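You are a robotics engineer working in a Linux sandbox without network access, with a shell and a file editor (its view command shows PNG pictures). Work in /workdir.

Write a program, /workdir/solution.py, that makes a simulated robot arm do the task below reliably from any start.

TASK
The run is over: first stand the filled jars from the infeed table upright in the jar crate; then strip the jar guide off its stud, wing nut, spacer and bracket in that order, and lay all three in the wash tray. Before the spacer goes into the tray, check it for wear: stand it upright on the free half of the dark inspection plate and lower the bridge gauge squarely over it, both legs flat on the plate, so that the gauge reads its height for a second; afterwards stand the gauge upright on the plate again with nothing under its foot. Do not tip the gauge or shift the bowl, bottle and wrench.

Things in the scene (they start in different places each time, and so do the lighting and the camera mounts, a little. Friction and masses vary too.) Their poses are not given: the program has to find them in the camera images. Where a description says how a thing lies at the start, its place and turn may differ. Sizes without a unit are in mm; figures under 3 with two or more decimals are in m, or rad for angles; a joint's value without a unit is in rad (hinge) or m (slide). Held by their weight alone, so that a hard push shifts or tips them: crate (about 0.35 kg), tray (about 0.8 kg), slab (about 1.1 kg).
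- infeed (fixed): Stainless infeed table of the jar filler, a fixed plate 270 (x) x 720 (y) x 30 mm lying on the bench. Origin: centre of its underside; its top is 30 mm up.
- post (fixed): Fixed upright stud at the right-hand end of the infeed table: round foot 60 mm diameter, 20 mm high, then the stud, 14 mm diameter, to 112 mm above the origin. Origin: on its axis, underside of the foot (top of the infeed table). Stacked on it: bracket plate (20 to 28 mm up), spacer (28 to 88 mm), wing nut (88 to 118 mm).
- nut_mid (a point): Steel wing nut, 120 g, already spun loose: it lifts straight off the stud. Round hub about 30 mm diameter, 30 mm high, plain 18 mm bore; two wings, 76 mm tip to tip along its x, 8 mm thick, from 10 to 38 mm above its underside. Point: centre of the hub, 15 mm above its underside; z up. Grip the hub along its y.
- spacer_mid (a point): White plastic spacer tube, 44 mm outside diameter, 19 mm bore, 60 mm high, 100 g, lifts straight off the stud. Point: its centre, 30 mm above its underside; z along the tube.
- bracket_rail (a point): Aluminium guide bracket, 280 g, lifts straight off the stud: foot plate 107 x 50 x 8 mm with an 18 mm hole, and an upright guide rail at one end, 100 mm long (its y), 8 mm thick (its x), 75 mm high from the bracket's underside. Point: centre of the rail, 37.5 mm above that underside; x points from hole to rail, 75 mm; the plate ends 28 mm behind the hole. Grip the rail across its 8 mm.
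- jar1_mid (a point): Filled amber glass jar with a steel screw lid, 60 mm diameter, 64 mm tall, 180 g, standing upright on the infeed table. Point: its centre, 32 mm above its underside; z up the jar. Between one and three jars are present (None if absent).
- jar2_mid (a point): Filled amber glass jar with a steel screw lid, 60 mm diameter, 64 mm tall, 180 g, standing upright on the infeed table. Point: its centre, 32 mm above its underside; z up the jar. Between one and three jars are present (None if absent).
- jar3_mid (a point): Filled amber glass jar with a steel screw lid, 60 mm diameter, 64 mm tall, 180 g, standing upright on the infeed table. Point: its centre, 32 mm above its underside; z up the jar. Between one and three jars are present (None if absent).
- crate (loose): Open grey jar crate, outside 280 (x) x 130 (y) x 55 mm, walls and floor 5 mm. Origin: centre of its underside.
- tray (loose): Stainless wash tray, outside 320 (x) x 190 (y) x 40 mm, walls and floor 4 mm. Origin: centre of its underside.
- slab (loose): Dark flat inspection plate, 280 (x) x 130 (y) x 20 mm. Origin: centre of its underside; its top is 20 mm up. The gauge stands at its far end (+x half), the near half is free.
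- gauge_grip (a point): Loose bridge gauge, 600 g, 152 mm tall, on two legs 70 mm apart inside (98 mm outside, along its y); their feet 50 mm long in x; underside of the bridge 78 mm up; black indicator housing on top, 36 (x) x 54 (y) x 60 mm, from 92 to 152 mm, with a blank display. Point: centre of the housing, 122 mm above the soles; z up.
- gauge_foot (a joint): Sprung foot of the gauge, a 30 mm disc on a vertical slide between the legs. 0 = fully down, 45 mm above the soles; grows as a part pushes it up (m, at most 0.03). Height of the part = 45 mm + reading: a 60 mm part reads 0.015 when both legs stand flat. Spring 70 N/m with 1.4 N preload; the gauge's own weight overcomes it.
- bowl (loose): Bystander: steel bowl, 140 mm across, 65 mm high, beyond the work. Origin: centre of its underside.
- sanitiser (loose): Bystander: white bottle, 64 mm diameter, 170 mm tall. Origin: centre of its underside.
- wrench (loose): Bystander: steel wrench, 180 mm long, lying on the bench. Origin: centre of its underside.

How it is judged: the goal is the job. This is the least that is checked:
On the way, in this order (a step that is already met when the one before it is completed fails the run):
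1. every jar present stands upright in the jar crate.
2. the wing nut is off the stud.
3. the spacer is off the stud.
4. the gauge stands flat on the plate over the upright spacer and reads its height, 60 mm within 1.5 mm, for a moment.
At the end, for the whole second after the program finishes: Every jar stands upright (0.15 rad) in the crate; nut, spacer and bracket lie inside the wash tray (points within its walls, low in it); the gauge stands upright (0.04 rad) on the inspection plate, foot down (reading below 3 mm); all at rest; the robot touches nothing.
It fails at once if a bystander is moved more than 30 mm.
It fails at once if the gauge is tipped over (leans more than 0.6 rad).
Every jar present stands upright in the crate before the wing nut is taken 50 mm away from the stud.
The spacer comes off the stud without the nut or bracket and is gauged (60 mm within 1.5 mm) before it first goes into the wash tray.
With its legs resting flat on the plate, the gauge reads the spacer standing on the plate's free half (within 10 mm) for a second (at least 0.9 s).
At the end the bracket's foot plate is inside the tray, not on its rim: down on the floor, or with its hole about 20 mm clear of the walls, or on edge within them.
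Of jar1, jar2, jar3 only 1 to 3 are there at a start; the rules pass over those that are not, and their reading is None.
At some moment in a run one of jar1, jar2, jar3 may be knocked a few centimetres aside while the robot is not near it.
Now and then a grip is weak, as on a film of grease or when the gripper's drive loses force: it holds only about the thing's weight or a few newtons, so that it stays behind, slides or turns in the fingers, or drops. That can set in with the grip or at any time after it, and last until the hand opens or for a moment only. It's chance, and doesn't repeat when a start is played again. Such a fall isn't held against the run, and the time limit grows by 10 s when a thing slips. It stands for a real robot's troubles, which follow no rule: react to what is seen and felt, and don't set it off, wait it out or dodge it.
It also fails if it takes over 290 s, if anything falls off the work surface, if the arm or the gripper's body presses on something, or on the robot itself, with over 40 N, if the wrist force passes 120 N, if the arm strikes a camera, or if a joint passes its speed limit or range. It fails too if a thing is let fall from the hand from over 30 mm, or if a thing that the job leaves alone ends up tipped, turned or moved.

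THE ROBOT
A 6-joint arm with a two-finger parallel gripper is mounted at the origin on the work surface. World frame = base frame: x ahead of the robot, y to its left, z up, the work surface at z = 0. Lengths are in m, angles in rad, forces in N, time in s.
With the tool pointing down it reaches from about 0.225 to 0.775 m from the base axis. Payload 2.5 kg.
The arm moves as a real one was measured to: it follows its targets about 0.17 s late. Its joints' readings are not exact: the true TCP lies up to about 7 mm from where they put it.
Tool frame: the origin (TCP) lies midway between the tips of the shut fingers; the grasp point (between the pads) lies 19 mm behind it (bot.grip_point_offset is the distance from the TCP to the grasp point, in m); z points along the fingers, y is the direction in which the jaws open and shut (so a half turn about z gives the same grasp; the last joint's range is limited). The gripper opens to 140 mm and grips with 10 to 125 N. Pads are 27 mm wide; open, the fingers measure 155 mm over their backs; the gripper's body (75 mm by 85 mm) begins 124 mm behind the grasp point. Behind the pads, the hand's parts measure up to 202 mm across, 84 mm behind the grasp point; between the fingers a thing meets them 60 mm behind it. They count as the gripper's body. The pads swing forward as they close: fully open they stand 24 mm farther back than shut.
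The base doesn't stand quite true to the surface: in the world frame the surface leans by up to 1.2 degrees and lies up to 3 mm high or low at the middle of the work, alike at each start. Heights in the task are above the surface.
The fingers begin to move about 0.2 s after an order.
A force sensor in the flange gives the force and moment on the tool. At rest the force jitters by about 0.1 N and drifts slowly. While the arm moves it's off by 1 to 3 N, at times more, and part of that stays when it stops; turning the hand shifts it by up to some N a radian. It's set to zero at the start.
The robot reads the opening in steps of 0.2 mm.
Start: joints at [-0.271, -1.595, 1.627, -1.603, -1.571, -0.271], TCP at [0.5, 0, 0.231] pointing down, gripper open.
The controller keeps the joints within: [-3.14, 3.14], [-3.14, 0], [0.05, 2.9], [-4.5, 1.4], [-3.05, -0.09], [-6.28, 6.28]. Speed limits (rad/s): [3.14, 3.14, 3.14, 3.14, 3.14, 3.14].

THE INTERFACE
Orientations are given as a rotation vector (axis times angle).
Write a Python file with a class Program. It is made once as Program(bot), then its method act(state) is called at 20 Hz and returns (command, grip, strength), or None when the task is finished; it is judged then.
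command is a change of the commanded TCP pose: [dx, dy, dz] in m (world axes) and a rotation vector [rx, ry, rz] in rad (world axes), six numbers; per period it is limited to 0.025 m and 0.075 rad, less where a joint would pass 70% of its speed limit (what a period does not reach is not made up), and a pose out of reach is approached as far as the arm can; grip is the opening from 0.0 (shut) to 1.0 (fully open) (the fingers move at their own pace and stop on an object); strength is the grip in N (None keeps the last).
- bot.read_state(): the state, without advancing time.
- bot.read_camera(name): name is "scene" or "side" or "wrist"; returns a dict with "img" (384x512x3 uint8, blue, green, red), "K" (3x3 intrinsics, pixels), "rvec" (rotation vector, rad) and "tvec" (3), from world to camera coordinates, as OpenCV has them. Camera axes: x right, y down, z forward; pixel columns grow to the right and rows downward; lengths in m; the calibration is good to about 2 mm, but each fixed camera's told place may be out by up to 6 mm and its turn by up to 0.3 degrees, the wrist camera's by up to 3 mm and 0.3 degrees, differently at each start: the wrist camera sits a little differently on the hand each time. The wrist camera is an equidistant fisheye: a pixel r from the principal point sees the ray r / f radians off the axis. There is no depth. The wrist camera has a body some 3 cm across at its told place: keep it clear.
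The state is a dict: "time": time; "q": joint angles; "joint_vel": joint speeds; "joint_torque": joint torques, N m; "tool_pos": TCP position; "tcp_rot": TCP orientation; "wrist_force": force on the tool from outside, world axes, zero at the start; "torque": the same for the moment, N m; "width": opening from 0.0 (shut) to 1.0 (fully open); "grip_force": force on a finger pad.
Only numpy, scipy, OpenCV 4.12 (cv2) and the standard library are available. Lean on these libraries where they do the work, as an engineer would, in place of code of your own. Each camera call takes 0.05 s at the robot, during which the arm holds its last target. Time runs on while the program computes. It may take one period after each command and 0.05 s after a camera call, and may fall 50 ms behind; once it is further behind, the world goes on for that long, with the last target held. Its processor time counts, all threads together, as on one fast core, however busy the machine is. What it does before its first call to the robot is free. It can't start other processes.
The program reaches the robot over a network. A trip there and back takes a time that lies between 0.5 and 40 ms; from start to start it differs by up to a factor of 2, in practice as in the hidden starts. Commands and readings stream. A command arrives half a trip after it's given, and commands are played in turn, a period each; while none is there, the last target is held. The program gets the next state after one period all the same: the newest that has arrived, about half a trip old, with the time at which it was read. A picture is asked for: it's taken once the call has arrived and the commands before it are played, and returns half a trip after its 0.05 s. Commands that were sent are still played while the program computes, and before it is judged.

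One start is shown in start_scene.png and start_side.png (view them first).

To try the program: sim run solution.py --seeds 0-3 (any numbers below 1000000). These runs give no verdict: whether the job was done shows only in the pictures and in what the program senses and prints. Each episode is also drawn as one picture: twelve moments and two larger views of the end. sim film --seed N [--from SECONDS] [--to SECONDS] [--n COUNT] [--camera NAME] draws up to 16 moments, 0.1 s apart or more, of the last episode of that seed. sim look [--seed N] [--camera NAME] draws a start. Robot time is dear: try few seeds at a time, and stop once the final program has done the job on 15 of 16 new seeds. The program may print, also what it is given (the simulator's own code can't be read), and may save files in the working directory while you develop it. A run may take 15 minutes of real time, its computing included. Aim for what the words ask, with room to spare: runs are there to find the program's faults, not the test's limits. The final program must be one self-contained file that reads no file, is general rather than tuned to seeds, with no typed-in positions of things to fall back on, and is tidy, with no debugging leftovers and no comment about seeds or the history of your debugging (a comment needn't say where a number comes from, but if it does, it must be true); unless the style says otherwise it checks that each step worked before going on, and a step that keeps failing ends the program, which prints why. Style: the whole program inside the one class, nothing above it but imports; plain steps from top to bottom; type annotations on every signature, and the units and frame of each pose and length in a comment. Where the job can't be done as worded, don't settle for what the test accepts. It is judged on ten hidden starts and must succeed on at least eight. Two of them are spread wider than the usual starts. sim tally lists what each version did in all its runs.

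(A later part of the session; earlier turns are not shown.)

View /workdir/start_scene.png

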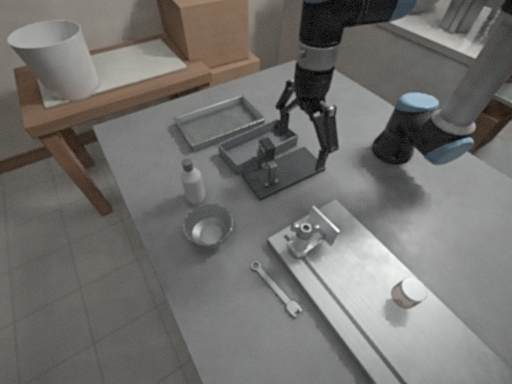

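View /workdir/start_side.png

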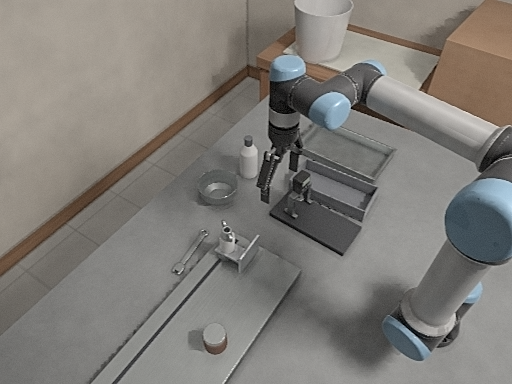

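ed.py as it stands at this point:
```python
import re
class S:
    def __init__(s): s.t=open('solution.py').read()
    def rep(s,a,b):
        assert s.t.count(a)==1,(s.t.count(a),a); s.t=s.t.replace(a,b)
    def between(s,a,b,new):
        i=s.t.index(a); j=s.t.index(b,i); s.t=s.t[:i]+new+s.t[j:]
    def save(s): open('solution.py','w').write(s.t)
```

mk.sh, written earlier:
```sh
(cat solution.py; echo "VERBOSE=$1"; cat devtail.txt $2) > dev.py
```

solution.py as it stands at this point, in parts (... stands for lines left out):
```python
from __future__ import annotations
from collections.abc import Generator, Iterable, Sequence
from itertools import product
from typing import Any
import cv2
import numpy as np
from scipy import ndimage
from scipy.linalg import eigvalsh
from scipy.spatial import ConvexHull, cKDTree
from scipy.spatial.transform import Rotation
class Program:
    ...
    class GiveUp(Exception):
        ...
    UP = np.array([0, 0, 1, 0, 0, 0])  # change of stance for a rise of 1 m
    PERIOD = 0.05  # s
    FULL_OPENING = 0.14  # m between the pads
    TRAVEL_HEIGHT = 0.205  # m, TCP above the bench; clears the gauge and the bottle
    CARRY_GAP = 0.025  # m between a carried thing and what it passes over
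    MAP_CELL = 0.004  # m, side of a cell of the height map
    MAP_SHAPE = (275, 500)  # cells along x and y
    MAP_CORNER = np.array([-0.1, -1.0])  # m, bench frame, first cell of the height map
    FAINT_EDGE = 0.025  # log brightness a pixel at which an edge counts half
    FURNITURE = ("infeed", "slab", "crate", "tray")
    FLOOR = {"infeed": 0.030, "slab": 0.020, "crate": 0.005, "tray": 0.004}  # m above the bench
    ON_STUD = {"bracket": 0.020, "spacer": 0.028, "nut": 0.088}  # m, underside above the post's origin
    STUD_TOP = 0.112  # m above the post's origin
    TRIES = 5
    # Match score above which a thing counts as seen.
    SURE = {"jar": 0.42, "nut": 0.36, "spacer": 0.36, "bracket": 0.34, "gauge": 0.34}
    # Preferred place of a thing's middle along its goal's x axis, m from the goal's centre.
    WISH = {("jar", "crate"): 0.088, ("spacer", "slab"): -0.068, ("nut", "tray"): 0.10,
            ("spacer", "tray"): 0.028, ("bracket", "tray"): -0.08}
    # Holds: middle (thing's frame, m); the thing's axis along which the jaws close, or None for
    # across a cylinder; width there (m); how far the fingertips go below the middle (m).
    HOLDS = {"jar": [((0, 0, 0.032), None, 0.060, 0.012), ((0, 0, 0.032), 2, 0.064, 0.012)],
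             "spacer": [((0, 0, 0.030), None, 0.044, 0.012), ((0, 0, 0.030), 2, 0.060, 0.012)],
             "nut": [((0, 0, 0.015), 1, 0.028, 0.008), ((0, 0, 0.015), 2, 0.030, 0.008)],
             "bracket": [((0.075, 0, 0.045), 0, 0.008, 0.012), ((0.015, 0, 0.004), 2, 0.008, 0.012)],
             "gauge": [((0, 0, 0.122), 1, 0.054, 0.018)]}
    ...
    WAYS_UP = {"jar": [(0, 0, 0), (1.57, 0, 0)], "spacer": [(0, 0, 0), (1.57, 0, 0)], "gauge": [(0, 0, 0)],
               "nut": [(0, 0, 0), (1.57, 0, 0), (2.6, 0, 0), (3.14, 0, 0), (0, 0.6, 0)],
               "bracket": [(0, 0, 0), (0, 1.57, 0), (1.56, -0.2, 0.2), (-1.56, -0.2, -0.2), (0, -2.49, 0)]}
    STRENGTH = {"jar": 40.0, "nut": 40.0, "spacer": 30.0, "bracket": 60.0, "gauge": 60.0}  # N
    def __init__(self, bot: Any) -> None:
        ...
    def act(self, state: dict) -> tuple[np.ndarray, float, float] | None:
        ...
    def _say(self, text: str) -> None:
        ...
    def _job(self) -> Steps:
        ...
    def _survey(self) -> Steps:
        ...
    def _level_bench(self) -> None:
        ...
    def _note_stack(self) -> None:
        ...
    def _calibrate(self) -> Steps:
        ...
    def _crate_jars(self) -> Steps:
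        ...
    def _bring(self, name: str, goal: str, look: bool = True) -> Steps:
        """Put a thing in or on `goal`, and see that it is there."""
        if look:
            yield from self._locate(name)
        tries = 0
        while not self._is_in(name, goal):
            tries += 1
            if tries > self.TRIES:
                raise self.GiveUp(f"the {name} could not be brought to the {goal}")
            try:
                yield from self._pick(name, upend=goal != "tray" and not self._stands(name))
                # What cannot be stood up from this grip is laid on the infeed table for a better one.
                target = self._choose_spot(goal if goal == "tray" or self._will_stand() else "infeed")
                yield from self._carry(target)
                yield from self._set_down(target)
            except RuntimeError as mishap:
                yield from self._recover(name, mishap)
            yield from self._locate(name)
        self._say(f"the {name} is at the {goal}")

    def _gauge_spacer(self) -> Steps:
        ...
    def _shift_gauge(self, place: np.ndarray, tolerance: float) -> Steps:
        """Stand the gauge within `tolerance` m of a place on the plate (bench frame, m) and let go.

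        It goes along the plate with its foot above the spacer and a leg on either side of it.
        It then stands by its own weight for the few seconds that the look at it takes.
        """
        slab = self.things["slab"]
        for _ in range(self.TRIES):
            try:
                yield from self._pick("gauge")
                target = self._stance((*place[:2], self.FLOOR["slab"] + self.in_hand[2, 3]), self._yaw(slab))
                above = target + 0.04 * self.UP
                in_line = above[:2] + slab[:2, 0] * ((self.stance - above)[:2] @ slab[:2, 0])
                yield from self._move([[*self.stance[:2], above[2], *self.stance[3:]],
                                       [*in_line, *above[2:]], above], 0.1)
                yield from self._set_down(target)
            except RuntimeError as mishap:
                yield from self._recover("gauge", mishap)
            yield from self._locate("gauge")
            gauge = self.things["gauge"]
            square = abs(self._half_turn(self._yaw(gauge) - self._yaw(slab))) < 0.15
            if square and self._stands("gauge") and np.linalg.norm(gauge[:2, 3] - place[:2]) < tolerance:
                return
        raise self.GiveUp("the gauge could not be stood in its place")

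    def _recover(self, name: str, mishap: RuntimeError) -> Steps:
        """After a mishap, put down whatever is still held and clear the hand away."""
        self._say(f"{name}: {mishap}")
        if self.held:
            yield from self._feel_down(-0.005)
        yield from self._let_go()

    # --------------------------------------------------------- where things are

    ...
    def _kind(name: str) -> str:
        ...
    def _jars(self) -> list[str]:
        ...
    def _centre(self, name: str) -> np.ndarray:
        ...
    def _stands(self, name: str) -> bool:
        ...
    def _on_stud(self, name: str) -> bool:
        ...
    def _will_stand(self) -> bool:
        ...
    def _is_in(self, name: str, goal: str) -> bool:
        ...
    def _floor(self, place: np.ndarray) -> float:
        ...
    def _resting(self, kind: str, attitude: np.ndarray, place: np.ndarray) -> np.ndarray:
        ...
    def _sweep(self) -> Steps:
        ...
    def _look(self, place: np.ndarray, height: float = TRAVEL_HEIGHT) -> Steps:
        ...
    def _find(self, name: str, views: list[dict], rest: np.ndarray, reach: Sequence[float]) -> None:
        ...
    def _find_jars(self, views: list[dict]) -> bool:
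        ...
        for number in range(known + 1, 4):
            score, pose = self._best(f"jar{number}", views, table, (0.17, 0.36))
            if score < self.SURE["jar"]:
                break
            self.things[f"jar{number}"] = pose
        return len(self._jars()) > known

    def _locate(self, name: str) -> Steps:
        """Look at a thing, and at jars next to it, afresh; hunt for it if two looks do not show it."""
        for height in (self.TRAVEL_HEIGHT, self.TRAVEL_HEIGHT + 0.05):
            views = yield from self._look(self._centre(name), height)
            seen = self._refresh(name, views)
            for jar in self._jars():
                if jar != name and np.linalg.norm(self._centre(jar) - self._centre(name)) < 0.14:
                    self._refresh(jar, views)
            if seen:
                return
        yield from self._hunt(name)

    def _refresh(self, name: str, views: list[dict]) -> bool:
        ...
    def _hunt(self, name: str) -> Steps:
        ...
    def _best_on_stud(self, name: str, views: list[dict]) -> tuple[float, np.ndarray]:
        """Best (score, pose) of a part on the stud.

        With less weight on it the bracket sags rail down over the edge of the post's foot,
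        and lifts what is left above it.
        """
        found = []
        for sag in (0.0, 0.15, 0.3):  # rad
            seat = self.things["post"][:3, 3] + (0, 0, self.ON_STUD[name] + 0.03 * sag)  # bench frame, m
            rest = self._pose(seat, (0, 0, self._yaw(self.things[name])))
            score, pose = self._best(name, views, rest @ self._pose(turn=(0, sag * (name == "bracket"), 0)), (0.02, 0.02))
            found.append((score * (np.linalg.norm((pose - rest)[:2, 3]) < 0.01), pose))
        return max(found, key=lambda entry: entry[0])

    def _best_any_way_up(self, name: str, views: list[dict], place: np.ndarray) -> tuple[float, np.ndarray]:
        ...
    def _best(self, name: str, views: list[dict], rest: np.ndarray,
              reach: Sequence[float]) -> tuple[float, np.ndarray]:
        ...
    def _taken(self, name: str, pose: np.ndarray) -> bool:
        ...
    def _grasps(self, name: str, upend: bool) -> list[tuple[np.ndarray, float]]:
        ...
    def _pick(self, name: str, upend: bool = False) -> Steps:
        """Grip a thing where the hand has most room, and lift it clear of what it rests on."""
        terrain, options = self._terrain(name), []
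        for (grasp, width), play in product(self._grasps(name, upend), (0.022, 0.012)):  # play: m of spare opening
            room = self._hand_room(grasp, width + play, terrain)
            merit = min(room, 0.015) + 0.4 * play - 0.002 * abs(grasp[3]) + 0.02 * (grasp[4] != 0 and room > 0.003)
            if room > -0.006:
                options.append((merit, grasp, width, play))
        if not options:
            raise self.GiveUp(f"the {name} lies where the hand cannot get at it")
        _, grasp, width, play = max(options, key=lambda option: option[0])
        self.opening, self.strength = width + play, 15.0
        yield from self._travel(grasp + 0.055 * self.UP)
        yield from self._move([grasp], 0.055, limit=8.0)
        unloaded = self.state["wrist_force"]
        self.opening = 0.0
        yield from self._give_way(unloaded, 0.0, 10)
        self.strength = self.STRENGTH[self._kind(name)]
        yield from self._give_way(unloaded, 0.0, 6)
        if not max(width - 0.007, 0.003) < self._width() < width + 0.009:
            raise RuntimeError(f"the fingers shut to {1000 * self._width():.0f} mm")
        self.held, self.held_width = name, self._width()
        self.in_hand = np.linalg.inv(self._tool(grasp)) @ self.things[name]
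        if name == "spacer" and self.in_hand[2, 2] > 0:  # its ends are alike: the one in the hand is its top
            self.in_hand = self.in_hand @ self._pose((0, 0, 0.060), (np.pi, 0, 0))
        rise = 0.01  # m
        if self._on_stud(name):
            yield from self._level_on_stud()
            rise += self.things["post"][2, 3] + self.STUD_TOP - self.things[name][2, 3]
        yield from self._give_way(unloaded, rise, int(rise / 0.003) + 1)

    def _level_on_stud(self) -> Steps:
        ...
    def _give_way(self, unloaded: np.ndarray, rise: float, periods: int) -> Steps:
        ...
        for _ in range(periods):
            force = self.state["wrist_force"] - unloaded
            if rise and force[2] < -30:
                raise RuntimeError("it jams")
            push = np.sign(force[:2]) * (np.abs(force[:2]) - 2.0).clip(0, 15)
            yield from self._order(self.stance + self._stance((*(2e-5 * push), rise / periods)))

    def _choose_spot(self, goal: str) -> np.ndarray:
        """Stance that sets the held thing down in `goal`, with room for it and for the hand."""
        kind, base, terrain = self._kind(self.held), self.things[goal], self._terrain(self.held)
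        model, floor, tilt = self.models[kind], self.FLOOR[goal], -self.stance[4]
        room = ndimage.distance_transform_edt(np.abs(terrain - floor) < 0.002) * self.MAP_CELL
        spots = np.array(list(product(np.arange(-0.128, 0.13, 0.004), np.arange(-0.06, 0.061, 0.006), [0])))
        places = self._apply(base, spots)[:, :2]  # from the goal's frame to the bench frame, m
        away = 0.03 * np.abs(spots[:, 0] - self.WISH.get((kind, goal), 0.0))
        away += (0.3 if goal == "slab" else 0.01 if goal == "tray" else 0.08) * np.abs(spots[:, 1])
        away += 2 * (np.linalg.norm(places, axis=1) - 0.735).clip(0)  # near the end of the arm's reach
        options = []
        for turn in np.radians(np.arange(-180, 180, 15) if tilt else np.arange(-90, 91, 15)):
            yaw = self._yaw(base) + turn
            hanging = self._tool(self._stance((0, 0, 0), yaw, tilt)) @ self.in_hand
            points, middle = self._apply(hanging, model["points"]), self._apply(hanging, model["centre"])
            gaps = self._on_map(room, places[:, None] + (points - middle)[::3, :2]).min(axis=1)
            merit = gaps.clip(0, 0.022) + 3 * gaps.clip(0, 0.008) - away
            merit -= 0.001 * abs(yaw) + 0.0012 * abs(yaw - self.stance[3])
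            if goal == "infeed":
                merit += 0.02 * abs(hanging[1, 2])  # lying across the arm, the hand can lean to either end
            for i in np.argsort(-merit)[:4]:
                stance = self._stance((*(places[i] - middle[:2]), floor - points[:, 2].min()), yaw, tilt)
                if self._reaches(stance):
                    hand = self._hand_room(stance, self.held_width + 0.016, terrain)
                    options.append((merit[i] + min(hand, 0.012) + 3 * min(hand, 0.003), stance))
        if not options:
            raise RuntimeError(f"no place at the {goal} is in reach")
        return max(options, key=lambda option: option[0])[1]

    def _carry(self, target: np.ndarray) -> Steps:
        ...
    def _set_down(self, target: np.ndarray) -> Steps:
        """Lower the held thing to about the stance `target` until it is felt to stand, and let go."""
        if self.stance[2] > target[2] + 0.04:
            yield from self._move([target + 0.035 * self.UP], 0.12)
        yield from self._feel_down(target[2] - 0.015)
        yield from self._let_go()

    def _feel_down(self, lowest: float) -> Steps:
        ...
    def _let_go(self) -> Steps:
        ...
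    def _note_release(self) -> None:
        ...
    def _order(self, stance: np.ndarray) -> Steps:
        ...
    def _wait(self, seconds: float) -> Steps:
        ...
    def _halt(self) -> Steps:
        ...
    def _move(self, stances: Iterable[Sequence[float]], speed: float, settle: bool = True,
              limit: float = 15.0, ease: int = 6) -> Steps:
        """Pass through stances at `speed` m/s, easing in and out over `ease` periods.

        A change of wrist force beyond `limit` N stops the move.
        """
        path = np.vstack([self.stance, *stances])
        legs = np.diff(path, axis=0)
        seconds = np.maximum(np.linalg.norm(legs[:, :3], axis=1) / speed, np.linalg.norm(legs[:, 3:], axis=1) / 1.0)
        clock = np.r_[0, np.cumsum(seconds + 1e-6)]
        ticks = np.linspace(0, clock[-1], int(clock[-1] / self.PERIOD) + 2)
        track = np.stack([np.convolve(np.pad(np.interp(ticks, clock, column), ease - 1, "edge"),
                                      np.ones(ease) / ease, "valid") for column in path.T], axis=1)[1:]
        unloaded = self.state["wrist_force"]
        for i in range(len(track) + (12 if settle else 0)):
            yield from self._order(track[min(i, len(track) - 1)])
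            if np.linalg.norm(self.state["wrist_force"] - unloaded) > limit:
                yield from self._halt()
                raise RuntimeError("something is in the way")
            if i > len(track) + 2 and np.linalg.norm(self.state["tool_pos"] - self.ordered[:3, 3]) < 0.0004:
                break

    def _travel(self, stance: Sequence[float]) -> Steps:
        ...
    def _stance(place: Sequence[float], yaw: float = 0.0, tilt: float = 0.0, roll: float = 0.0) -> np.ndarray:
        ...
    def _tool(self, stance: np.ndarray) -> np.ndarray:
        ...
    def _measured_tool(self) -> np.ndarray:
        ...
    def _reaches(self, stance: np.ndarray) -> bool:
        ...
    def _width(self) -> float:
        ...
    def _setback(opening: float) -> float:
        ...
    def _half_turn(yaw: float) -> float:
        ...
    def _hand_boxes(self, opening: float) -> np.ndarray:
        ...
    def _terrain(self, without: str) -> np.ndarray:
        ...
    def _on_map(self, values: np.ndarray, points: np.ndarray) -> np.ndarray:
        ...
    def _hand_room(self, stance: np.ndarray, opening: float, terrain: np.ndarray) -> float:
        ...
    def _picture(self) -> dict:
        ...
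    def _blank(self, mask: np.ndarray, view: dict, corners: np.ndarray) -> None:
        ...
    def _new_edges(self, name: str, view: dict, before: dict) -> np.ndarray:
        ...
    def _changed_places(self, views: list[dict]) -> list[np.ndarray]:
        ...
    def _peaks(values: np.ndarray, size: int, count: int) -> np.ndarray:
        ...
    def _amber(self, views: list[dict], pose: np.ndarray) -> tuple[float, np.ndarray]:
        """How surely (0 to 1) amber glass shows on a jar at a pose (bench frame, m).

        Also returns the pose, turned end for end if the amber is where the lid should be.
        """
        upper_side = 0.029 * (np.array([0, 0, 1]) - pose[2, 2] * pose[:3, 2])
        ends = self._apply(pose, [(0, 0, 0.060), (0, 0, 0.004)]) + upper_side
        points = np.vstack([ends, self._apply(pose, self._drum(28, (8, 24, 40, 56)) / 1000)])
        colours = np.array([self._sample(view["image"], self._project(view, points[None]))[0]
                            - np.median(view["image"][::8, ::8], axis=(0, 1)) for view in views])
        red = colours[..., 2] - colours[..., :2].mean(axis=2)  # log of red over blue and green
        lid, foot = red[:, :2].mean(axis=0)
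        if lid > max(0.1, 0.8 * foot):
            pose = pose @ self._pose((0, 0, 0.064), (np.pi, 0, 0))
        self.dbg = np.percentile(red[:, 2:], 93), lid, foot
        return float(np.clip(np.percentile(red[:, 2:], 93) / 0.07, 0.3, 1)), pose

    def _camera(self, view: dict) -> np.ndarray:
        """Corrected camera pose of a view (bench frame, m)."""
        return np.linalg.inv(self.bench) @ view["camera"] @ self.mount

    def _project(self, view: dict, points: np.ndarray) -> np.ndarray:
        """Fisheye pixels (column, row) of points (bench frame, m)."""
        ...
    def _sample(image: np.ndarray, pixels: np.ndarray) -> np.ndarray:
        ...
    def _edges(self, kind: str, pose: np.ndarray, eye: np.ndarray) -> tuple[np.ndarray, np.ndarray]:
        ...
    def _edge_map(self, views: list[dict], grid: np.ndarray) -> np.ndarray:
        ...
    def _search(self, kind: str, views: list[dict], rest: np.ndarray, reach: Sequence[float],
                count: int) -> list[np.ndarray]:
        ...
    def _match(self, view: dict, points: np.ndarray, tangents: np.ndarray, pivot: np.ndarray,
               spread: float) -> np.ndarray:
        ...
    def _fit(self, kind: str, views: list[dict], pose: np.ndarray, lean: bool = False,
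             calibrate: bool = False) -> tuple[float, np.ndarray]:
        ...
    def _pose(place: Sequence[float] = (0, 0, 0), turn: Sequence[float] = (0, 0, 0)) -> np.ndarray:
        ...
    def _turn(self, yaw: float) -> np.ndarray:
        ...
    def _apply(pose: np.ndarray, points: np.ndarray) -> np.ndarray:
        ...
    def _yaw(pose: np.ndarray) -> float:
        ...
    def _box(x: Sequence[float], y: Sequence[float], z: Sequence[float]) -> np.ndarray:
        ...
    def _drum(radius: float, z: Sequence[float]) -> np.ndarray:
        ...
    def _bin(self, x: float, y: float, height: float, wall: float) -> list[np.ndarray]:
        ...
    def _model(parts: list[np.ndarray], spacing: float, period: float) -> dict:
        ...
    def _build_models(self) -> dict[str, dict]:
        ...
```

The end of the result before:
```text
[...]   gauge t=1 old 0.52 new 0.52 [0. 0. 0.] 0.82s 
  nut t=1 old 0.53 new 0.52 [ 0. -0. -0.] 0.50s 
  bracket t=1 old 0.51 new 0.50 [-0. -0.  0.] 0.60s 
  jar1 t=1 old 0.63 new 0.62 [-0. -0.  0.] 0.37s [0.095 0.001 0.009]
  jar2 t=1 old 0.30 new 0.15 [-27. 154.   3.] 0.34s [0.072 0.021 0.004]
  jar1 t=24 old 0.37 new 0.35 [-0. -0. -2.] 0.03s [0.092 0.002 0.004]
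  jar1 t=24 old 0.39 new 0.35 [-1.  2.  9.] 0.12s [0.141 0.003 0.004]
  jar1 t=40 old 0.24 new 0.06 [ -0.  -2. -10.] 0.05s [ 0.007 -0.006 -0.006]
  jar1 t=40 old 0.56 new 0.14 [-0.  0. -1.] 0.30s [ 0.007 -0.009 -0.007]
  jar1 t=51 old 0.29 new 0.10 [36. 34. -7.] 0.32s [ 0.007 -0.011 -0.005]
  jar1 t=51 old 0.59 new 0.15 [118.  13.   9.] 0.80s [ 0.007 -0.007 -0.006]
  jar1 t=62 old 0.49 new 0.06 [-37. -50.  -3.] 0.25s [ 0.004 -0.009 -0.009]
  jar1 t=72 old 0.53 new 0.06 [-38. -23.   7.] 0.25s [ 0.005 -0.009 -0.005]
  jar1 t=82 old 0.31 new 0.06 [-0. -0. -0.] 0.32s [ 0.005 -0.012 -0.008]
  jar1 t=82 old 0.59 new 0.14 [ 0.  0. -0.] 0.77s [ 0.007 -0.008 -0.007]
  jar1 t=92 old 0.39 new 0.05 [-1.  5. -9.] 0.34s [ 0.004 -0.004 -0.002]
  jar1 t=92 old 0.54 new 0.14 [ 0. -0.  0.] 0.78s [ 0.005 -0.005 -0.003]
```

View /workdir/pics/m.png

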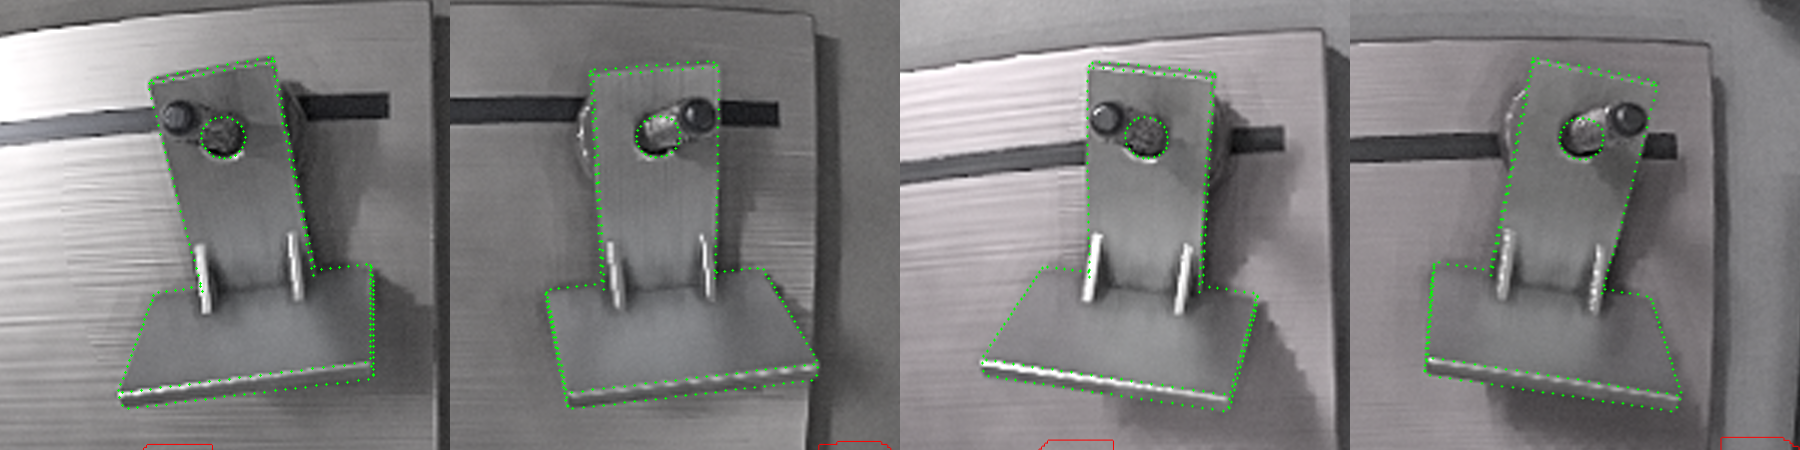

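```bash
cd /workdir; cat > e3.py <<'E'
from ed import S
s=S()
s.rep('(0.0, 0.15, 0.3):','(0.0, 0.22, 0.44):')
s.between('        if lid > max(0.1','    def _camera(','''        amber = np.percentile(red[:, 2:], 96)
        if lid > max(0.06, 0.8 * foot, 0.5 * amber):
            pose = pose @ self._pose((0, 0, 0.064), (np.pi, 0, 0))
        return float(np.clip(amber / 0.06, 0.3, 1)), pose

''')
s.rep('{"jar": 0.42, "nut": 0.36, "spacer": 0.36, "bracket": 0.34, "gauge": 0.34}','{"jar": 0.40, "nut": 0.36, "spacer": 0.36, "bracket": 0.36, "gauge": 0.33}')
s.between('        unloaded = self.state["wrist_force"]\n        self.opening = 0.0','        if not max(width','''        unloaded = self.state["wrist_force"]
        self.opening = 0.0
        yield from self._give_way([grasp] * 10, unloaded)
        self.strength = self.STRENGTH[self._kind(name)]
        yield from self._give_way([self.stance] * 6, unloaded)
''')
s.between('            yield from self._level_on_stud()','    def _choose_spot','''            yield from self._level_on_stud(unloaded)
            rise += self.things["post"][2, 3] + self.STUD_TOP - self.things[name][2, 3]
        lift = np.linspace(self.stance, self.stance + rise * self.UP, int(rise / 0.003) + 2)
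        yield from self._give_way(lift, unloaded)

    def _level_on_stud(self, unloaded: np.ndarray) -> Steps:
        """Take the hand's roll out by turning about the held part's hole, so that it does not bind."""
        hole = self._apply(self.in_hand, (0, 0, 0.004))  # tool frame, m
        pivot = self._apply(self._tool(self.stance), hole)  # bench frame, m
        rolls = np.linspace(self.stance[5], 0, int(abs(self.stance[5]) / 0.014) + 2)
        turns = [self._stance((0, 0, 0), *self.stance[3:5], roll) for roll in rolls]
        arc = [turn + self._stance(pivot - self._apply(self._tool(turn), hole)) for turn in turns]
        yield from self._give_way(arc, unloaded)

    def _give_way(self, stances: Iterable[np.ndarray], unloaded: np.ndarray) -> Steps:
        """Pass through stances, one a period, yielding sideways to force beyond `unloaded` (N, base axes)."""
        for step in np.diff([self.stance, *stances], axis=0):
            force = self.state["wrist_force"] - unloaded
            if self.held and force[2] < -35:
                yield from self._halt()
                raise RuntimeError("it jams")
            push = np.sign(force[:2]) * (np.abs(force[:2]) - 2.0).clip(0, 15)
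            yield from self._order(self.stance + step + self._stance((*(2e-5 * push), 0)))

''')
s.between('    def _locate(','    def _hunt','''    def _locate(self, name: str, upset: bool = False) -> Steps:
        """Look afresh at a thing and at jars next to it; hunt for it if it does not show.

        A thing that may have been `upset` has to match more clearly.
        """
        for height in (self.TRAVEL_HEIGHT, self.TRAVEL_HEIGHT + 0.05)[:1 if upset else 2]:
            views = yield from self._look(self._centre(name), height)
            seen = self._refresh(name, views, 1.2 if upset else 1.0)
            for jar in self._jars():
                if jar != name and np.linalg.norm(self._centre(jar) - self._centre(name)) < 0.14:
                    self._refresh(jar, views, 1.1)
            if seen:
                return
        yield from self._hunt(name)

    def _refresh(self, name: str, views: list[dict], strictness: float) -> bool:
        """Update a thing's pose if it shows at or near its last place, the same way up."""
        kind = self._kind(name)
        if self._on_stud(name):
            score, pose = self._best_on_stud(name, views)
        else:
            reach = 0.08 if kind == "jar" else 0.03  # m; jars get knocked aside
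            score, pose = self._best(name, views, self.things[name], (reach, reach))
        seen = score > strictness * self.SURE[kind]
        if seen:
            self.things[name] = pose
        return seen

''')
s.rep('''                yield from self._recover(name, mishap)
            yield from self._locate(name)
''','''                yield from self._recover(name, mishap)
            else:
                yield from self._locate(name)
''')
s.rep('''                yield from self._recover("gauge", mishap)
            yield from self._locate("gauge")
''','''                yield from self._recover("gauge", mishap)
            else:
                yield from self._locate("gauge")
''')
s.rep('''still held and clear the hand away."""''','''still held, clear the hand away and find the thing again."""''')
s.rep('''(-0.005)
        yield from self._let_go()
''','''(-0.005)
        yield from self._let_go()
        yield from self._locate(name, upset=True)
''')
s.save()
E
python3 e3.py; sh mk.sh 1 x1.txt; time sim run dev.py --seeds 4-7 | grep -v ' 9\.. s  best'
```

```text
seed 4: ran (171.17 s, 12.24 s of it while the program computed)
  peaks (forces smoothed over 0.04 s; joint_speed as a share of its limit): {'wrist_N': 87.08, 'joint_speed': 0.39}
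  printed:
    id 19355621
    mount [0.325 1.614 0.   ] bench [0.    0.008 1.   ] [ 0.5   -0.    -0.002]
      22.6 s  best jar1 0.62 [515.3 290.1  28.9] yaw 0.15 d [-0.3 -0.1 -2. ]
      33.2 s  let go jar1 [533.5 -69.7   4. ] w 59.0
      36.8 s  best jar1 0.54 [531.8 -69.9   1.6] yaw 0.56 d [-1.7 -0.2 -3.4]
      36.8 s  the jar1 is at the crate
      40.0 s  best jar2 0.00 [520.8 423.7  30. ] yaw 0.01 d [0. 0. 0.]
      42.6 s  best nut 0.54 [589.3 146.6 124. ] yaw 1.30 d [-1.1  0.7  6.2]
      42.6 s  best nut 0.54 [589.3 146.6 124. ] yaw 1.29 d [-1.1  0.7 -0.4]
      42.6 s  best nut 0.31 [588.6 146.6 124.8] yaw 0.08 d [-1.8  0.7 -6.2]
      55.1 s  let go nut [ 572.2 -461.4   10.4] w 27.2
      59.1 s  best nut 0.51 [ 569.7 -460.2   11.4] yaw 0.76 d [-2.5  1.2  7.4]
      59.1 s  the nut is at the tray
      62.7 s  best spacer 0.46 [589.1 147.4  71.9] yaw 1.01 d [-1.3  1.5 14.1]
      62.7 s  best spacer 0.57 [589.2 147.4  71.9] yaw 1.04 d [-1.2  1.6  7.5]
      62.7 s  best spacer 0.57 [589.2 147.4  71.9] yaw 1.04 d [-1.2  1.6  0.9]
      73.0 s  let go spacer [ 379.4 -215.1   23.1] w 43.4
      76.5 s  best spacer 0.87 [ 379.  -214.4   23.2] yaw 1.18 d [-0.4  0.6  3.2]
      76.5 s  the spacer is at the slab
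      78.8 s  best gauge 0.43 [ 512.  -217.3   20. ] yaw 0.08 d [-1.3 -0.3 -1.7]
      87.5 s  let go gauge [ 379.  -214.3   20.5] w 53.2
      90.7 s  best gauge 0.44 [ 378.5 -213.3   23.3] yaw 0.01 d [-0.5  1.   3.3]
      99.1 s  let go gauge [ 517.3 -212.1   24.3] w 53.0
     102.3 s  best gauge 0.47 [ 517.  -211.1   23.2] yaw 0.02 d [-0.3  1.   3.2]
     104.7 s  best spacer 0.86 [ 378.9 -214.4   23.2] yaw 1.39 d [-0.1  0.   0. ]
     104.7 s  the spacer is gauged
     114.7 s  let go spacer [ 510.3 -519.5    9.6] w 43.6
     118.2 s  best spacer 0.81 [ 510.5 -519.     9.4] yaw 1.59 d [0.2 0.5 5.4]
     118.2 s  the spacer is at the tray
     121.9 s  best bracket 0.23 [592.1 146.3  57.1] yaw 3.12 d [1.7 0.4 7.2]
     121.9 s  best bracket 0.58 [593.6 147.3  65.8] yaw -3.11 d [3.2 1.4 9.3]
     121.9 s  best bracket 0.58 [593.6 147.3  65.8] yaw -3.11 d [3.2 1.4 2.8]
     126.7 s  bracket: something is in the way
     131.2 s  best bracket 0.30 [556.8 146.4  58.6] yaw -0.00 d [-33.6   0.5   8.7]
     131.2 s  best bracket 0.56 [594.2 147.3  67.3] yaw -3.10 d [ 3.8  1.4 10.8]
     131.2 s  best bracket 0.58 [594.2 147.3  67.4] yaw -3.10 d [3.8 1.5 4.3]
     135.7 s  bracket: something is in the way
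     140.1 s  best bracket 0.21 [573.7 146.7  58.1] yaw -3.09 d [-16.7   0.9   8.3]
     140.1 s  best bracket 0.54 [594.2 147.3  67.8] yaw -3.10 d [ 3.8  1.5 11.4]
     140.1 s  best bracket 0.57 [594.2 147.3  67.9] yaw -3.10 d [3.8 1.5 4.8]
     145.0 s  bracket: something is in the way
     149.4 s  best bracket 0.22 [573.7 146.8  58.1] yaw -3.09 d [-16.7   0.9   8.3]
     149.4 s  best bracket 0.55 [594.2 147.4  68. ] yaw -3.10 d [ 3.7  1.5 11.6]
     149.4 s  best bracket 0.58 [594.1 147.4  68.1] yaw -3.10 d [3.7 1.5 5. ]
     154.3 s  bracket: something is in the way
     158.7 s  best bracket 0.22 [573.7 146.8  58.5] yaw -3.09 d [-16.7   0.9   8.7]
     158.7 s  best bracket 0.54 [594.2 147.4  68.1] yaw -3.10 d [ 3.7  1.6 11.6]
     158.7 s  best bracket 0.58 [594.1 147.5  68.2] yaw -3.10 d [3.7 1.6 5.1]
     163.7 s  bracket: something is in the way
     168.1 s  best bracket 0.28 [557.1 146.5  57.2] yaw -0.01 d [-33.4   0.6   7.3]
     168.1 s  best bracket 0.54 [594.2 147.5  68.1] yaw -3.10 d [ 3.8  1.6 11.7]
     168.1 s  best bracket 0.57 [594.2 147.5  68.3] yaw -3.10 d [3.8 1.6 5.2]
     168.1 s  stopped: the bracket could not be brought to the tray
seed 5: ran (171.58 s, 13.79 s of it while the program computed)
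  peaks (forces smoothed over 0.04 s; joint_speed as a share of its limit): {'wrist_N': 85.42, 'joint_speed': 0.37}
  printed:
    id 19355571
    mount [-0.442  1.428  0.   ] bench [0.    0.009 1.   ] [ 0.5   -0.    -0.002]
      24.3 s  best jar1 0.40 [579.7 290.1  25.8] yaw 0.10 d [ 62.3 -18.1  -8.6]
      26.3 s  best jar1 0.70 [578.7 291.9  31. ] yaw 0.18 d [ 61.3 -16.3  -3.4]
      38.1 s  let go jar1 [ 508.9 -197.3    5.2] w 58.8
      41.7 s  best jar1 0.54 [ 506.9 -198.     7.6] yaw 0.48 d [-1.9 -0.7  2.6]
      41.7 s  the jar1 is at the crate
      45.2 s  best jar2 0.08 [541.9 146.2  30.8] yaw 0.04 d [  21.2 -287.2    0.8]
      47.8 s  best nut 0.46 [593.2 144.  124.3] yaw -0.01 d [-0.1  0.2  1.9]
      47.8 s  best nut 0.46 [593.2 144.  124.3] yaw -0.01 d [-0.1  0.2 -4.6]
      47.8 s  best nut 0.34 [593.7 144.  131.2] yaw 0.09 d [ 0.4  0.2 -4.3]
      57.8 s  let go nut [ 602.6 -398.3   10.5] w 27.2
      61.5 s  best nut 0.53 [ 602.7 -398.8   10.8] yaw -0.01 d [ 0.1 -0.5  6.8]
      61.5 s  the nut is at the tray
      64.9 s  best spacer 0.52 [593.2 144.3  71.1] yaw 0.32 d [-0.1  0.5  8.7]
      64.9 s  best spacer 0.52 [593.2 144.3  71.1] yaw 0.32 d [-0.1  0.5  2.1]
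      64.9 s  best spacer 0.52 [593.2 144.3  71.1] yaw 0.32 d [-0.1  0.5 -4.5]
      75.2 s  let go spacer [373.6 -52.7  24. ] w 43.3
      78.7 s  best spacer 0.81 [377.3 -52.7  22.9] yaw 0.22 d [ 3.7 -0.1  2.9]
      78.7 s  the spacer is at the slab
      81.0 s  best gauge 0.49 [497.4 -50.7  20.7] yaw 0.05 d [-1.1 -0.1 -0.9]
      89.6 s  let go gauge [377.4 -52.9  20.2] w 53.2
      92.8 s  best gauge 0.49 [376.9 -53.2  18.9] yaw -0.03 d [-0.5 -0.4 -1.1]
     101.6 s  let go gauge [511.3 -55.1  19.9] w 53.2
     104.8 s  best gauge 0.51 [511.2 -55.6  21.6] yaw -0.01 d [-0.1 -0.5  1.6]
     107.2 s  best spacer 0.84 [377.2 -52.8  22.8] yaw -0.02 d [-0. -0. -0.]
     107.2 s  the spacer is gauged
     116.9 s  let go spacer [ 534.7 -362.4    8.5] w 43.3
     120.5 s  best spacer 0.81 [ 535.1 -362.3    9.1] yaw 0.21 d [0.5 0.1 5.1]
     120.5 s  the spacer is at the tray
     123.9 s  best bracket 0.30 [578.7 140.3  57.7] yaw -2.88 d [-14.5  -3.5   3.3]
     123.9 s  best bracket 0.67 [597.7 144.9  67.1] yaw -2.89 d [4.5 1.1 6.1]
     123.9 s  best bracket 0.67 [597.7 144.9  67.1] yaw -2.89 d [ 4.5  1.1 -0.5]
     128.3 s  bracket: something is in the way
     132.7 s  best bracket 0.30 [578.5 140.5  60.2] yaw -2.88 d [-14.7  -3.3   5.9]
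     132.7 s  best bracket 0.65 [598.  145.1  68.3] yaw -2.89 d [4.7 1.3 7.3]
     132.7 s  best bracket 0.65 [597.9 145.1  68.1] yaw -2.89 d [4.6 1.3 0.5]
     137.0 s  bracket: something is in the way
     141.2 s  best bracket 0.30 [578.5 140.7  60. ] yaw -2.87 d [-14.8  -3.1   5.6]
     141.2 s  best bracket 0.65 [598.1 145.2  69.1] yaw -2.89 d [4.8 1.4 8.1]
     141.2 s  best bracket 0.65 [597.9 145.1  68.9] yaw -2.89 d [4.7 1.3 1.3]
     146.1 s  bracket: something is in the way
     150.4 s  best bracket 0.29 [578.  140.4  59.3] yaw -2.86 d [-15.3  -3.4   5. ]
     150.4 s  best bracket 0.65 [598.  145.1  69.8] yaw -2.88 d [4.8 1.3 8.8]
     150.4 s  best bracket 0.66 [597.9 145.1  69.6] yaw -2.88 d [4.7 1.3 2.1]
     155.5 s  bracket: something is in the way
     159.7 s  best bracket 0.27 [578.7 140.7  58.5] yaw -2.84 d [-14.6  -3.1   4.1]
     159.7 s  best bracket 0.67 [598.1 145.2  70.6] yaw -2.88 d [4.8 1.4 9.6]
     159.7 s  best bracket 0.67 [597.9 145.2  70.4] yaw -2.88 d [4.7 1.4 2.9]
     164.6 s  bracket: something is in the way
     168.9 s  best bracket 0.29 [577.7 140.5  56.5] yaw -2.83 d [-15.6  -3.3   2.2]
     168.9 s  best bracket 0.66 [598.  145.3  70.6] yaw -2.87 d [4.7 1.5 9.6]
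     168.9 s  best bracket 0.66 [597.8 145.3  70.5] yaw -2.87 d [4.6 1.5 2.9]
     168.9 s  stopped: the bracket could not be brought to the tray
seed 6: ran (202.66 s, 12.59 s of it while the program computed)
  peaks (forces smoothed over 0.04 s; joint_speed as a share of its limit): {'wrist_N': 104.19, 'joint_speed': 0.42}
  printed:
    id 19355474
    mount [ 0.245 -0.205  0.   ] bench [0.001 0.007 1.   ] [ 0.5   -0.     0.002]
      22.7 s  best jar2 0.65 [485.5 373.5  24.8] yaw -0.03 d [15.2 61.1 -2.5]
      22.7 s  best jar1 0.72 [568.3 290.6  27.7] yaw -0.15 d [ 2.  -0.1 -0.7]
      34.3 s  let go jar2 [ 625.4 -128.2    1.4] w 59.0
      37.9 s  best jar2 0.45 [ 625.  -128.1    5.9] yaw 0.35 d [-0.4  0.1  0.9]
      37.9 s  the jar2 is at the crate
      40.9 s  best jar3 0.81 [514.6 214.8  24. ] yaw -0.13 d [ 0.7 -0.  -4.4]
      40.9 s  best jar1 0.76 [567.2 291.7  27.2] yaw -0.09 d [-1.1  1.1 -0.5]
      52.8 s  let go jar3 [ 529.5 -132.6   -0.2] w 59.0
      56.4 s  best jar3 0.48 [ 528.2 -132.5    5.1] yaw -0.43 d [-1.3  0.1  0.1]
      56.4 s  best jar2 0.49 [ 626.9 -129.     6.4] yaw 0.20 d [ 1.9 -1.   0.5]
      56.4 s  the jar3 is at the crate
      59.6 s  best jar1 0.77 [566.3 290.4  25.1] yaw 0.10 d [-0.9 -1.3 -2.1]
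      71.0 s  let go jar1 [ 461.7 -135.9    0. ] w 59.0
      74.7 s  best jar1 0.43 [ 460.6 -136.2    6.2] yaw 0.50 d [-1.1 -0.3  1.2]
      74.7 s  best jar3 0.47 [ 529.9 -132.1    6.5] yaw -0.18 d [1.7 0.4 1.4]
      74.7 s  the jar1 is at the crate
      80.2 s  best nut 0.50 [577.3  71.6 120.8] yaw -0.99 d [-0.9 -0.3  2.1]
      80.2 s  best nut 0.50 [577.3  71.6 120.9] yaw -0.99 d [-0.9 -0.3 -4.5]
      80.2 s  best nut 0.27 [577.9  73.3 130.6] yaw -0.25 d [-0.4  1.4 -1.4]
      90.7 s  let go nut [ 544.8 -480.7    8.5] w 27.0
      94.9 s  best nut 0.53 [ 543.2 -481.2    9.4] yaw -1.00 d [-1.6 -0.5  5.4]
      94.9 s  the nut is at the tray
      98.3 s  best spacer 0.47 [575.7  72.5  63.7] yaw -0.65 d [-2.6  0.6  4.9]
      98.3 s  best spacer 0.47 [575.7  72.4  63.8] yaw -0.67 d [-2.5  0.6 -1.6]
      98.3 s  best spacer 0.48 [575.7  72.4  63.8] yaw -0.67 d [-2.5  0.6 -8.2]
     108.4 s  let go spacer [ 486.9 -274.7   24.4] w 43.8
     112.0 s  best spacer 0.89 [ 490.7 -275.5   24. ] yaw -0.48 d [ 3.7 -0.8  4. ]
     112.0 s  the spacer is at the slab
     114.3 s  best gauge 0.45 [ 630.3 -278.2   20.4] yaw 0.07 d [-1.2 -0.4 -2.9]
     123.1 s  let go gauge [ 490.8 -275.6   19.7] w 53.0
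     126.3 s  best gauge 0.44 [ 490.4 -276.1   20.8] yaw -0.03 d [-0.3 -0.5  0.8]
     134.7 s  let go gauge [ 624.2 -276.6   22.1] w 53.0
     137.9 s  best gauge 0.45 [ 623.8 -276.8   20.3] yaw -0.01 d [-0.4 -0.2  0.3]
     140.3 s  best spacer 0.88 [ 490.8 -275.5   23.8] yaw -0.52 d [ 0.1 -0.1 -0.2]
     140.3 s  the spacer is gauged
     148.3 s  let go spacer [ 473.  -484.2    9.2] w 43.9
     151.9 s  best spacer 0.74 [ 472.7 -484.1    8.8] yaw -0.70 d [-0.3  0.1  4.8]
     151.9 s  the spacer is at the tray
     155.4 s  best bracket 0.26 [562.   77.   54.1] yaw 2.84 d [-16.3   5.2   3.3]
     155.4 s  best bracket 0.52 [580.4  71.4  64.8] yaw 2.84 d [ 2.1 -0.5  7.4]
     155.4 s  best bracket 0.52 [580.3  71.4  64.7] yaw 2.84 d [ 2.1 -0.4  0.8]
     160.3 s  bracket: something is in the way
     164.5 s  best bracket 0.26 [560.4  76.9  53.2] yaw 2.74 d [-17.9   5.    2.4]
     164.5 s  best bracket 0.56 [580.9  71.3  66.9] yaw 2.84 d [ 2.6 -0.5  9.5]
     164.5 s  best bracket 0.57 [580.8  71.3  66.6] yaw 2.84 d [ 2.5 -0.5  2.6]
     169.5 s  bracket: something is in the way
     173.6 s  best bracket 0.25 [560.4  77.1  53.6] yaw 2.74 d [-17.9   5.3   2.8]
     173.6 s  best bracket 0.56 [580.8  71.4  67.4] yaw 2.83 d [ 2.5 -0.5 10. ]
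     173.6 s  best bracket 0.57 [580.7  71.4  67.2] yaw 2.83 d [ 2.5 -0.5  3.2]
     178.3 s  bracket: something is in the way
     182.4 s  best bracket 0.25 [560.2  77.4  54.2] yaw 2.72 d [-18.1   5.6   3.4]
     182.4 s  best bracket 0.53 [581.1  71.3  67.9] yaw 2.83 d [ 2.8 -0.6 10.5]
     182.4 s  best bracket 0.55 [580.9  71.3  67.4] yaw 2.83 d [ 2.6 -0.5  3.4]
     186.8 s  bracket: something is in the way
     191.0 s  best bracket 0.31 [561.1  77.9  55.7] yaw 2.82 d [-17.2   6.    4.9]
     191.0 s  best bracket 0.54 [581.   71.2  67.5] yaw 2.82 d [ 2.7 -0.6 10.2]
     191.0 s  best bracket 0.55 [580.9  71.3  67.2] yaw 2.82 d [ 2.6 -0.6  3.2]
     195.9 s  bracket: something is in the way
     200.0 s  best bracket 0.31 [561.   78.   55.2] yaw 2.82 d [-17.3   6.1   4.4]
     200.0 s  best bracket 0.56 [581.   71.2  68. ] yaw 2.82 d [ 2.8 -0.7 10.6]
     200.0 s  best bracket 0.58 [580.9  71.2  67.6] yaw 2.82 d [ 2.7 -0.6  3.6]
     200.0 s  stopped: the bracket could not be brought to the tray
seed 7: ran (190.58 s, 12.08 s of it while the program computed)
  peaks (forces smoothed over 0.04 s; joint_speed as a share of its limit): {'wrist_N': 103.29, 'joint_speed': 0.39}
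  printed:
    id 19355330
    mount [ 0.945 -0.869  0.   ] bench [-0.001  0.009  1.   ] [ 0.5  0.  -0. ]
      22.9 s  best jar2 0.80 [498.3 305.9  25.3] yaw 0.07 d [ 2.4 -0.1 -3.4]
      22.9 s  best jar1 0.69 [555.7 398.1  29.3] yaw 0.16 d [ 1.5 -0.4  2.4]
      34.5 s  let go jar2 [ 572.8 -220.     0.4] w 59.0
      38.1 s  best jar2 0.61 [ 522.4 -247.4    3.3] yaw 0.13 d [-50.4 -27.4  -1.7]
      38.1 s  the jar2 is at the crate
      41.8 s  best jar1 0.80 [555.8 395.8  29.2] yaw 0.29 d [ 0.1 -2.3 -0.1]
      53.4 s  let go jar1 [ 441.  -216.9    3. ] w 59.0
      57.0 s  best jar1 0.52 [ 439.4 -216.4    5.3] yaw 0.49 d [-1.5  0.4  0.3]
      57.0 s  best jar2 0.50 [ 524.6 -246.1    6.7] yaw -0.09 d [2.1 1.3 3.4]
      57.0 s  the jar1 is at the crate
      60.6 s  best jar3 0.10 [538.  152.2  24.4] yaw -0.02 d [  27.7 -286.9   -5.6]
      63.3 s  best nut 0.49 [585.4 154.6 124.3] yaw 0.89 d [-0.6  0.5  3.6]
      63.3 s  best nut 0.32 [585.7 154.  122.2] yaw 0.18 d [-0.3 -0.1 -5.1]
      63.3 s  best nut 0.28 [585.9 153.5 127.3] yaw -0.05 d [-0.1 -0.5 -6.6]
      74.5 s  let go nut [ 629.3 -375.5    9.9] w 27.0
      78.6 s  best nut 0.54 [ 628.6 -375.1   10.2] yaw 0.82 d [-0.7  0.4  6.2]
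      78.6 s  the nut is at the tray
      82.0 s  best spacer 0.42 [586.4 154.8  69.6] yaw 1.04 d [0.4 0.7 8.9]
      82.0 s  best spacer 0.42 [586.4 154.8  69.7] yaw 1.05 d [0.4 0.7 2.4]
      82.0 s  best spacer 0.42 [586.4 154.8  69.7] yaw 1.05 d [ 0.4  0.7 -4.2]
      92.0 s  let go spacer [469.1 -33.3  24.1] w 43.9
      95.5 s  best spacer 0.78 [472.7 -33.3  22.4] yaw 0.86 d [ 3.6 -0.   2.4]
      95.5 s  the spacer is at the slab
      97.9 s  best gauge 0.47 [615.6 -46.8  20.1] yaw 0.04 d [ 1.1 -1.1  0.5]
     106.7 s  let go gauge [472.7 -33.3  19.7] w 53.2
     109.9 s  best gauge 0.50 [472.5 -33.5  19.6] yaw -0.04 d [-0.2 -0.2 -0.4]
     118.6 s  let go gauge [606.5 -38.8  20.6] w 53.2
     121.8 s  best gauge 0.45 [606.2 -38.8  20.1] yaw -0.04 d [-0.3 -0.   0.1]
     124.2 s  best spacer 0.80 [472.8 -33.3  22.4] yaw 0.77 d [ 0.1 -0.   0. ]
     124.2 s  the spacer is gauged
     134.3 s  let go spacer [ 575.7 -443.4    8. ] w 44.1
     138.0 s  best spacer 0.80 [ 575.4 -442.8    9. ] yaw 1.09 d [-0.3  0.6  5. ]
     138.0 s  the spacer is at the tray
     141.5 s  best bracket 0.31 [570.7 154.8  54.3] yaw 3.11 d [-15.2   0.8   1.6]
     141.5 s  best bracket 0.57 [590.3 155.2  64. ] yaw -3.14 d [4.3 1.2 4.7]
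     141.5 s  best bracket 0.62 [590.2 155.2  65. ] yaw -3.14 d [ 4.2  1.1 -0.8]
     146.7 s  bracket: something is in the way
     151.1 s  best bracket 0.29 [569.6 155.1  53.9] yaw 3.11 d [-16.4   1.1   1.2]
     151.1 s  best bracket 0.55 [590.6 155.4  64.8] yaw 3.14 d [4.6 1.4 5.5]
     151.1 s  best bracket 0.61 [590.5 155.3  65.7] yaw 3.14 d [ 4.5  1.2 -0.2]
     155.7 s  bracket: something is in the way
     160.1 s  best bracket 0.28 [543.4 155.5  54.5] yaw 0.02 d [-42.6   1.5   1.8]
     160.1 s  best bracket 0.48 [590.6 155.2  63.9] yaw 3.13 d [4.7 1.2 4.6]
     160.1 s  best bracket 0.62 [590.3 155.1  66.1] yaw 3.13 d [4.3 1.1 0.2]
     164.7 s  bracket: something is in the way
     169.1 s  best bracket 0.29 [569.4 155.3  53.9] yaw 3.11 d [-16.6   1.2   1.2]
     169.1 s  best bracket 0.43 [590.8 155.2  61.9] yaw 3.13 d [4.8 1.1 2.6]
     169.1 s  best bracket 0.63 [590.2 155.1  66.1] yaw 3.12 d [4.2 1.  0.2]
     174.3 s  bracket: something is in the way
     178.7 s  best bracket 0.28 [569.2 155.5  54. ] yaw 3.11 d [-16.8   1.5   1.3]
     178.7 s  best bracket 0.42 [590.6 155.1  62.5] yaw 3.12 d [4.6 1.  3.2]
     178.7 s  best bracket 0.62 [590.4 155.2  67.2] yaw 3.12 d [4.4 1.1 1.3]
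     183.3 s  bracket: something is in the way
     187.7 s  best bracket 0.29 [544.1 155.7  50.8] yaw 0.04 d [-41.9   1.6  -1.9]
     187.7 s  best bracket 0.43 [590.8 155.4  62.3] yaw 3.12 d [4.8 1.3 3. ]
     187.7 s  best bracket 0.63 [590.4 155.2  66.8] yaw 3.12 d [4.4 1.2 0.9]
     187.7 s  stopped: the bracket could not be brought to the tray
seed 4 drawn, picture: /workdir/pics/film_26_4.png
seed 5 drawn, picture: /workdir/pics/film_26_5.png
seed 6 drawn, picture: /workdir/pics/film_26_6.png
seed 7 drawn, picture: /workdir/pics/film_26_7.png
4 run

real	7m11.711s
user	0m0.052s
sys	0m0.017s
```

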